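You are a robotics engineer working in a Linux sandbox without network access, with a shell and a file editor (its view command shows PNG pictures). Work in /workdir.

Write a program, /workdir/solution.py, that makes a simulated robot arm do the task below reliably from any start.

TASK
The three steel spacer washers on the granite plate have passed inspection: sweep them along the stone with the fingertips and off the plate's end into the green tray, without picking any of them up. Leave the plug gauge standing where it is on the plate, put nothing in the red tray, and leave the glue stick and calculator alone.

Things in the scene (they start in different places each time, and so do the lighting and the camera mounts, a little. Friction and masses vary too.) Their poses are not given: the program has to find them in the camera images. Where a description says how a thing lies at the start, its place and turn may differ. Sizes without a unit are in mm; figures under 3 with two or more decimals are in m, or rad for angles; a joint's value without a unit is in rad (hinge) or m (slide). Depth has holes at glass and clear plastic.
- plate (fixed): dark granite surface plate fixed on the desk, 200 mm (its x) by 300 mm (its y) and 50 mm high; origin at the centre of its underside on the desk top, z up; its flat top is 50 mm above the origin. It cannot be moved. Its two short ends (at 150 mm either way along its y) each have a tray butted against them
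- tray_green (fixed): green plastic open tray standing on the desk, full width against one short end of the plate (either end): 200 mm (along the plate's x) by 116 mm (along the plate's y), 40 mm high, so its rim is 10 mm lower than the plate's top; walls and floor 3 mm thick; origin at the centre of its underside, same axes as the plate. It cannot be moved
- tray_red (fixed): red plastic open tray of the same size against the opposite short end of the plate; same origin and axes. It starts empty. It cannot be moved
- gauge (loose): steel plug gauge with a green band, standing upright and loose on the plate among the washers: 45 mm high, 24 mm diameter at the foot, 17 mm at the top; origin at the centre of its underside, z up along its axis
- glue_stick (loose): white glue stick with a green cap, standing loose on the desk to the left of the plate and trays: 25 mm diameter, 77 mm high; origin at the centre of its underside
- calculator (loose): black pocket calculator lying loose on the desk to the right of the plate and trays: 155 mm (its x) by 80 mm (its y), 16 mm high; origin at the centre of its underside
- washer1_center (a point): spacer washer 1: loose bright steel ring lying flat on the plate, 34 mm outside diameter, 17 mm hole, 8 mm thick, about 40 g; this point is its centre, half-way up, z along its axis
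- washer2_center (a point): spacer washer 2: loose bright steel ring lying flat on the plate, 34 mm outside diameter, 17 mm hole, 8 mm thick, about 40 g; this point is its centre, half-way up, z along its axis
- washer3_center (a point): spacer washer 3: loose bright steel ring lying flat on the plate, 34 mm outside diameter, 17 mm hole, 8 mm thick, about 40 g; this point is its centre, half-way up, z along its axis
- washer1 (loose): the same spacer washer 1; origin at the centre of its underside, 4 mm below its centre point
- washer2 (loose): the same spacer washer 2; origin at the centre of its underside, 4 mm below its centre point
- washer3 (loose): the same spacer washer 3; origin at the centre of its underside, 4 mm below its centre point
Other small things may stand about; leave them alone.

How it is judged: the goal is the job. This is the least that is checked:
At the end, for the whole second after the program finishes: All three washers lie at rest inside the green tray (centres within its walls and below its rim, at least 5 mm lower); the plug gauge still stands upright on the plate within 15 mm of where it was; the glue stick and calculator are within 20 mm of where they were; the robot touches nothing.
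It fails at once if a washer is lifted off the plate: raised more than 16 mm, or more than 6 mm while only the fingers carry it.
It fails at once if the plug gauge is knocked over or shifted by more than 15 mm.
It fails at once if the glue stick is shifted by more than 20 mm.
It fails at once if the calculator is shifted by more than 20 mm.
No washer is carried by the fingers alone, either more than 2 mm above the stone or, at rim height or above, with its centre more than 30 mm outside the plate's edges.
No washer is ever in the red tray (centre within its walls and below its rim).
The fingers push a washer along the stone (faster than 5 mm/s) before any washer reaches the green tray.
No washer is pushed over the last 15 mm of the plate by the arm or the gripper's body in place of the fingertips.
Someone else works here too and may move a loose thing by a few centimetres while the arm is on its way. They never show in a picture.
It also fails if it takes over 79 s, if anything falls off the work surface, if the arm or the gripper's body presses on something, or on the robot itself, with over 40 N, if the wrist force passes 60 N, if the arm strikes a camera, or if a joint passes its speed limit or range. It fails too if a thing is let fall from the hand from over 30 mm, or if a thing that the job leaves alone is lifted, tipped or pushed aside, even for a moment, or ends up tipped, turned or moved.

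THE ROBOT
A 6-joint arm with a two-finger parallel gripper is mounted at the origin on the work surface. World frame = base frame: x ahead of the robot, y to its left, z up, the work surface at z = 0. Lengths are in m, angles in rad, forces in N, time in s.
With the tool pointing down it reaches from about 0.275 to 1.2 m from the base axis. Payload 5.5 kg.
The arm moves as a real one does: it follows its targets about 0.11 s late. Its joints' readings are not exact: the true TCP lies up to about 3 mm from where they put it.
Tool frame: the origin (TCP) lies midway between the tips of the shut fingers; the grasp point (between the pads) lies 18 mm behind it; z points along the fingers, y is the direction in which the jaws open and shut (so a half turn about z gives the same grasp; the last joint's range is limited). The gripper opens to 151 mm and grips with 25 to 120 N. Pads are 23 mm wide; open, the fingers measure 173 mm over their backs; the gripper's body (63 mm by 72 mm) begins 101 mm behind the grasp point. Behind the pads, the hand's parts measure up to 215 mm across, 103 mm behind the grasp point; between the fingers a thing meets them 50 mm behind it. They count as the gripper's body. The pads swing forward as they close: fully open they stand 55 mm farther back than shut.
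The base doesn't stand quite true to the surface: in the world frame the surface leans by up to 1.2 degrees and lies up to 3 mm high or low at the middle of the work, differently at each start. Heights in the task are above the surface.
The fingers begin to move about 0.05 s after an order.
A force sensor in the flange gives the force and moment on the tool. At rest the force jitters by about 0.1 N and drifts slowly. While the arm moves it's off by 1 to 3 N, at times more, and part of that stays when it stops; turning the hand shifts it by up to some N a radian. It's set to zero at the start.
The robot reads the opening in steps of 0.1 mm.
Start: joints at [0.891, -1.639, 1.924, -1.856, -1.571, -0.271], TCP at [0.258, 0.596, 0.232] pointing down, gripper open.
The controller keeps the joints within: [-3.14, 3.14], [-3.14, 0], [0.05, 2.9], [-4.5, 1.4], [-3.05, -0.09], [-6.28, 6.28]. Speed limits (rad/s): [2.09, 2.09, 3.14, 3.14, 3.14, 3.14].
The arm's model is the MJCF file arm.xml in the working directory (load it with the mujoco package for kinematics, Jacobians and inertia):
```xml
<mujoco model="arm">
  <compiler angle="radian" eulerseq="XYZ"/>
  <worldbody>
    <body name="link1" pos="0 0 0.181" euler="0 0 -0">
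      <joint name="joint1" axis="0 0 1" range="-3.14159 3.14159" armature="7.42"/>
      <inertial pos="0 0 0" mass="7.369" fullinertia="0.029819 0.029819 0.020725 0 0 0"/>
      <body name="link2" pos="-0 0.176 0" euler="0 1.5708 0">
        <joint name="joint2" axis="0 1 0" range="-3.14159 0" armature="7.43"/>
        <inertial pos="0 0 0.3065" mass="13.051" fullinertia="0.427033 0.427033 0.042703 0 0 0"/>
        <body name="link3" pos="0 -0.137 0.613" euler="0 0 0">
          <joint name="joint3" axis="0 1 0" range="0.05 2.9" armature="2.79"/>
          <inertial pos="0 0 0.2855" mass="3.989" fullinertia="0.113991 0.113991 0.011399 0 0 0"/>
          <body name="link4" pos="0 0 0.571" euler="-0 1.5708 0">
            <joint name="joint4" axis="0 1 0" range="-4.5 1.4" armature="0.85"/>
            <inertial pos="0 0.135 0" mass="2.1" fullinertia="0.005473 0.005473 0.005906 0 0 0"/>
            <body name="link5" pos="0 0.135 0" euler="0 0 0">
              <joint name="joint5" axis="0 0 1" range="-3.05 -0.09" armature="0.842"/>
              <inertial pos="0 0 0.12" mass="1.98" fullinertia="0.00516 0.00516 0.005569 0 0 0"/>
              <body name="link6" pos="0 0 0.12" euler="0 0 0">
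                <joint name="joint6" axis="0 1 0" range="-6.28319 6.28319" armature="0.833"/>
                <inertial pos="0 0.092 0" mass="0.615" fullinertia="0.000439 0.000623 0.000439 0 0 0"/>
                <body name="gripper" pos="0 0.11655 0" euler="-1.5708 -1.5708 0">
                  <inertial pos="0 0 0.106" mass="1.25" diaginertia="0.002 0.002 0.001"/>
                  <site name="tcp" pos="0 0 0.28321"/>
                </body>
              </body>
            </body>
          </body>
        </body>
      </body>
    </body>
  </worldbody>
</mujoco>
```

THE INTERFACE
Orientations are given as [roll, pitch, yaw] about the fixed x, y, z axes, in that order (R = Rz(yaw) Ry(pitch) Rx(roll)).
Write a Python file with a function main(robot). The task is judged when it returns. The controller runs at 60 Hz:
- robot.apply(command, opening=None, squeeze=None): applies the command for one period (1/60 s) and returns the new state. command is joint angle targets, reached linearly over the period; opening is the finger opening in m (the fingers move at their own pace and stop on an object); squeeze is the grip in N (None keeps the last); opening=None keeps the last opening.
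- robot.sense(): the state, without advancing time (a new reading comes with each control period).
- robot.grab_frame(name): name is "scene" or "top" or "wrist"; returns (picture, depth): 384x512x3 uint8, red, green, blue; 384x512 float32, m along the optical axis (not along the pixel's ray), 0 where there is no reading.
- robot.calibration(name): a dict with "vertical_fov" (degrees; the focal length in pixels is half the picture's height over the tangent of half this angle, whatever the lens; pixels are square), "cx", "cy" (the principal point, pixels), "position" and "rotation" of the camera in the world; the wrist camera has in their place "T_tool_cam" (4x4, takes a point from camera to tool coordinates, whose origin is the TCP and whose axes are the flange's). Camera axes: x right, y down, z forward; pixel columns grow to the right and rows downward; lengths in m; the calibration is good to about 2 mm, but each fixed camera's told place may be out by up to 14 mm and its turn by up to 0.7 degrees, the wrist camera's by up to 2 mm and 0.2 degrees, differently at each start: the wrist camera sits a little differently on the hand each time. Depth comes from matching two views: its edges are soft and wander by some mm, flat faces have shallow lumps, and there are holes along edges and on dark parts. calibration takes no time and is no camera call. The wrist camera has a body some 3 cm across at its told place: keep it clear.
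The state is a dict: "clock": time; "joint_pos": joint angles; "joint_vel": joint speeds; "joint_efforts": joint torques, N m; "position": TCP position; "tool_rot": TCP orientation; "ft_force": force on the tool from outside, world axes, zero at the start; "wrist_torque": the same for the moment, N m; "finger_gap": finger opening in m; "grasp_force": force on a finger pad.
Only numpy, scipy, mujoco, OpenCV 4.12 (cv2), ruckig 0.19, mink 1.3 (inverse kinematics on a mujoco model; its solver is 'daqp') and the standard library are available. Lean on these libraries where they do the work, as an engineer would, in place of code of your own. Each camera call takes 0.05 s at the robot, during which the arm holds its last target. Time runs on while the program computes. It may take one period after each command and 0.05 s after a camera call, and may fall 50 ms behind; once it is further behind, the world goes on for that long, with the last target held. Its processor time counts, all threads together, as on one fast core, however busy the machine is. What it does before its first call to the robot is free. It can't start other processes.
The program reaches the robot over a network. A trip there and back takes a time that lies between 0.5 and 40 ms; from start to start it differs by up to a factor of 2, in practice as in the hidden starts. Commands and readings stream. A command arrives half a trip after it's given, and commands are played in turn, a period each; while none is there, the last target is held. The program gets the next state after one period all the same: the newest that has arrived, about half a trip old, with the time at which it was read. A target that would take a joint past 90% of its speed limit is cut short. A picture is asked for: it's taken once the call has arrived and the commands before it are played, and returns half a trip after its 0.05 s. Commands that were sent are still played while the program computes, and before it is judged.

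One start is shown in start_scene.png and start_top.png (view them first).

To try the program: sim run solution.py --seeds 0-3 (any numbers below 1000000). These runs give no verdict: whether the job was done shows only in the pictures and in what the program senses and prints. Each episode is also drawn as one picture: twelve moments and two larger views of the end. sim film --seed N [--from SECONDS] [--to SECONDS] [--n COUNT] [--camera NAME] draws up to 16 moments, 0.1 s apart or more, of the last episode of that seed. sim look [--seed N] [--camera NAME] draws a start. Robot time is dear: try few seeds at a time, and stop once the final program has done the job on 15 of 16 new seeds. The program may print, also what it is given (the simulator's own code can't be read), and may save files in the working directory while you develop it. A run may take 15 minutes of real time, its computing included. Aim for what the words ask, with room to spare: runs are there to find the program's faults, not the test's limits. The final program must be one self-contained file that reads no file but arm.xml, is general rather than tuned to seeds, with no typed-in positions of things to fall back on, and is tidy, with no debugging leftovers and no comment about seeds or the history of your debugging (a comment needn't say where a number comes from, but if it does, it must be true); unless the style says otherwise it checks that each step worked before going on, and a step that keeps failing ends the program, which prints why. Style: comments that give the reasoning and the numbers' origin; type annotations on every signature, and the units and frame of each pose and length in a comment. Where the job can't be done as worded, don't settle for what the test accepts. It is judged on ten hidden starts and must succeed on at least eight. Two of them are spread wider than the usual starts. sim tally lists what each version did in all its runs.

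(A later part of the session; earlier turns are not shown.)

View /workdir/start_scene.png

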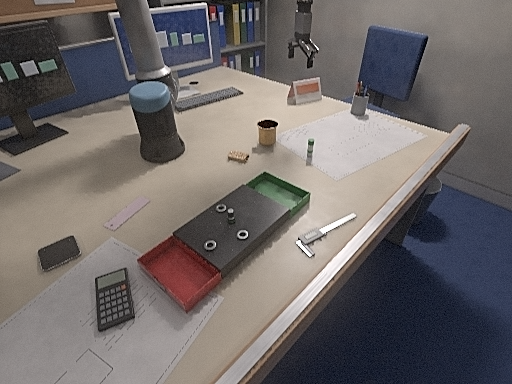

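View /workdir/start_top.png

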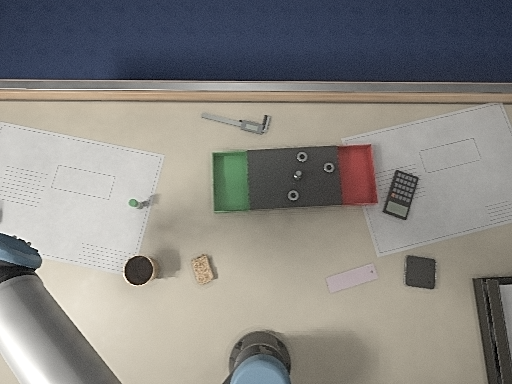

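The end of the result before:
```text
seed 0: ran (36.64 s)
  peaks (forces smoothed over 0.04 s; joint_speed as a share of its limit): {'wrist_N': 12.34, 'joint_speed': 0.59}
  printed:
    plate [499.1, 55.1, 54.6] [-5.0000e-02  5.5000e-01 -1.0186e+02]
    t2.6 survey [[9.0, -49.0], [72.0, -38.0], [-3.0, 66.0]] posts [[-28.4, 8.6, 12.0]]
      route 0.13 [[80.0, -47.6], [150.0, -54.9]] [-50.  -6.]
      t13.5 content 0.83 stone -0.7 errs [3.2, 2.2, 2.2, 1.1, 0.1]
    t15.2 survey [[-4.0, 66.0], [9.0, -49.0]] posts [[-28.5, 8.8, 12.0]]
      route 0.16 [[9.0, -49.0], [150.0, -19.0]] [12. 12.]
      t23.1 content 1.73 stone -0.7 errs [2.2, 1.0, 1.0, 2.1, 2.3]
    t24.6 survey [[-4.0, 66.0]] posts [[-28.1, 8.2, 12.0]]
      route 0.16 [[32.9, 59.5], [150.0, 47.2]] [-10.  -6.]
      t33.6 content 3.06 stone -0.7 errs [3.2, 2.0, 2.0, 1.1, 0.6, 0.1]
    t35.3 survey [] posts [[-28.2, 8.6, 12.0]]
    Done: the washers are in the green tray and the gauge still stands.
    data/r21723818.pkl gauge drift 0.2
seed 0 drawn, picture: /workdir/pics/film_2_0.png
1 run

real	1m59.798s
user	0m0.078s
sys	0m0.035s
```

View /workdir/pics/film_2_0.png

```bash
cd /workdir; cat > show.py <<'E'
import pickle,sys,cv2,numpy as np
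L,F,top=pickle.load(open(sys.argv[1],'rb'))
ims=[]
for l in L:
    im=np.ascontiguousarray(l[1][:260,80:400,::-1]);cv2.putText(im,'%.1f'%l[0],(3,15),0,.5,(0,255,255));ims.append(im)
while len(ims)%6:ims.append(ims[0]*0)
cv2.imwrite('m.png',np.vstack([np.hstack(ims[i:i+6]) for i in range(0,len(ims),6)]))
dz=np.diff(F[:,3]);i=np.where(abs(dz+.004/60)<1e-7)[0]
np.set_printoptions(suppress=True,precision=2,linewidth=150)
for k in list(i[:-12:10])+list(range(i[-12],i[-1]+22)):print('%.2f'%F[k,0],F[k,[3,7]]*1000,F[k,8:11])
E
python3 show.py data/r21723818.pkl
```

View /workdir/m.png

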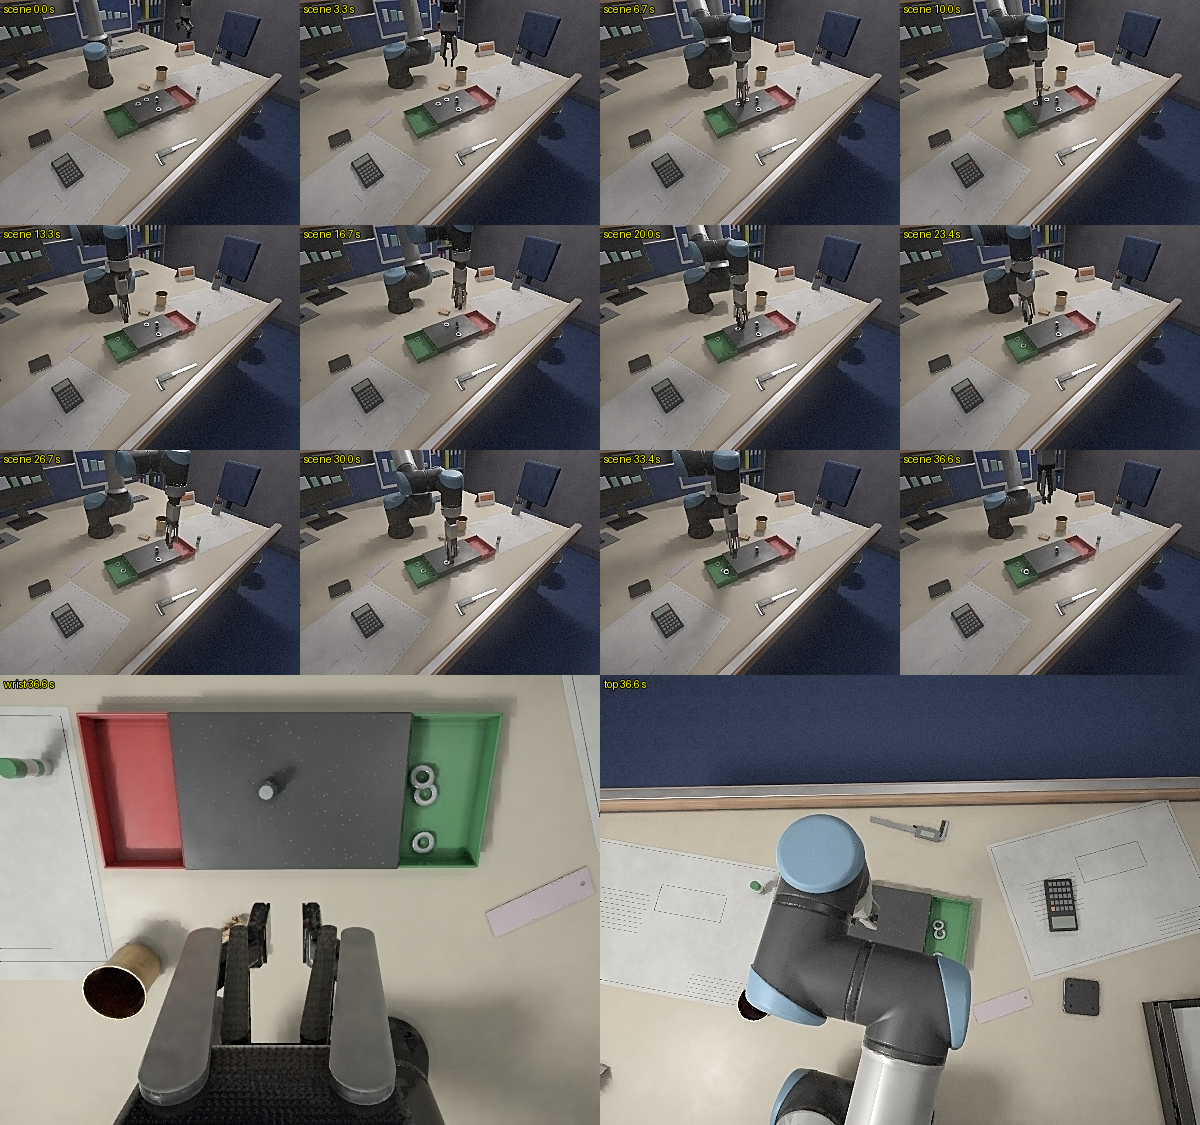

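```text
6.48 [60.12 60.09] [ -7.97 -13.19   0.29]
6.65 [59.45 59.88] [ -7.97 -13.24   0.16]
6.82 [58.78 59.24] [ -8.2  -12.95  -0.13]
6.98 [58.12 58.57] [ -8.5  -12.79   0.22]
7.15 [57.45 57.9 ] [ -8.59 -12.9    0.16]
7.32 [56.78 57.24] [ -8.03 -13.13  -0.17]
7.48 [56.12 56.57] [ -7.6  -13.25  -0.33]
7.65 [55.45 55.9 ] [ -7.45 -13.14  -0.17]
7.82 [54.78 55.24] [ -7.3  -12.67  -0.31]
7.98 [54.12 54.57] [ -7.44 -13.15  -0.25]
8.07 [53.78 54.23] [ -7.48 -12.88   0.03]
8.08 [53.72 54.17] [ -7.14 -12.79  -0.08]
8.10 [53.65 54.1 ] [ -7.09 -12.52   0.13]
8.12 [53.58 54.04] [ -7.47 -12.8    0.04]
8.13 [53.52 53.97] [ -7.27 -12.98  -0.29]
8.15 [53.45 53.9 ] [ -7.46 -12.77   0.12]
8.17 [53.38 53.84] [ -7.58 -12.94   0.01]
8.18 [53.32 53.77] [ -7.38 -13.05   0.04]
8.20 [53.25 53.7 ] [ -7.43 -13.05   0.08]
8.22 [53.18 53.64] [ -7.72 -13.05   0.29]
8.23 [53.12 53.57] [ -7.54 -13.1    0.35]
8.25 [53.05 53.5 ] [ -7.86 -13.33   1.06]
8.27 [52.98 53.45] [ -8.97 -12.68   3.84]
8.28 [52.99 53.42] [-10.38 -12.76   6.25]
8.30 [53.   53.39] [-11.27 -12.49   8.37]
8.32 [53.05 53.38] [-12.43 -12.13  10.48]
8.33 [53.14 53.36] [-13.14 -12.55  11.84]
8.35 [53.29 53.35] [-13.87 -12.26  12.93]
8.37 [53.5  53.36] [-13.92 -12.16  12.67]
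8.38 [53.77 53.37] [-13.86 -11.9   12.1 ]
8.40 [54.08 53.39] [-13.07 -12.36  10.25]
8.42 [54.42 53.43] [-11.83 -12.43   7.44]
8.43 [54.77 53.48] [-10.14 -13.05   3.57]
8.45 [55.12 53.54] [ -7.96 -12.91   0.42]
8.47 [55.45 53.66] [ -7.95 -13.4   -0.01]
8.48 [55.75 53.84] [ -7.64 -13.46   0.14]
8.50 [56.01 54.06] [ -7.45 -12.99  -0.09]
8.52 [56.2  54.31] [ -7.96 -13.24  -0.15]
8.53 [56.33 54.59] [ -7.63 -12.81  -0.26]
8.55 [56.4  54.88] [ -7.96 -12.99  -0.18]
8.57 [56.44 55.17] [ -7.73 -13.06  -0.03]
8.58 [56.45 55.44] [ -7.9  -12.98  -0.27]
8.60 [56.45 55.68] [ -7.8  -13.54  -0.2 ]
```

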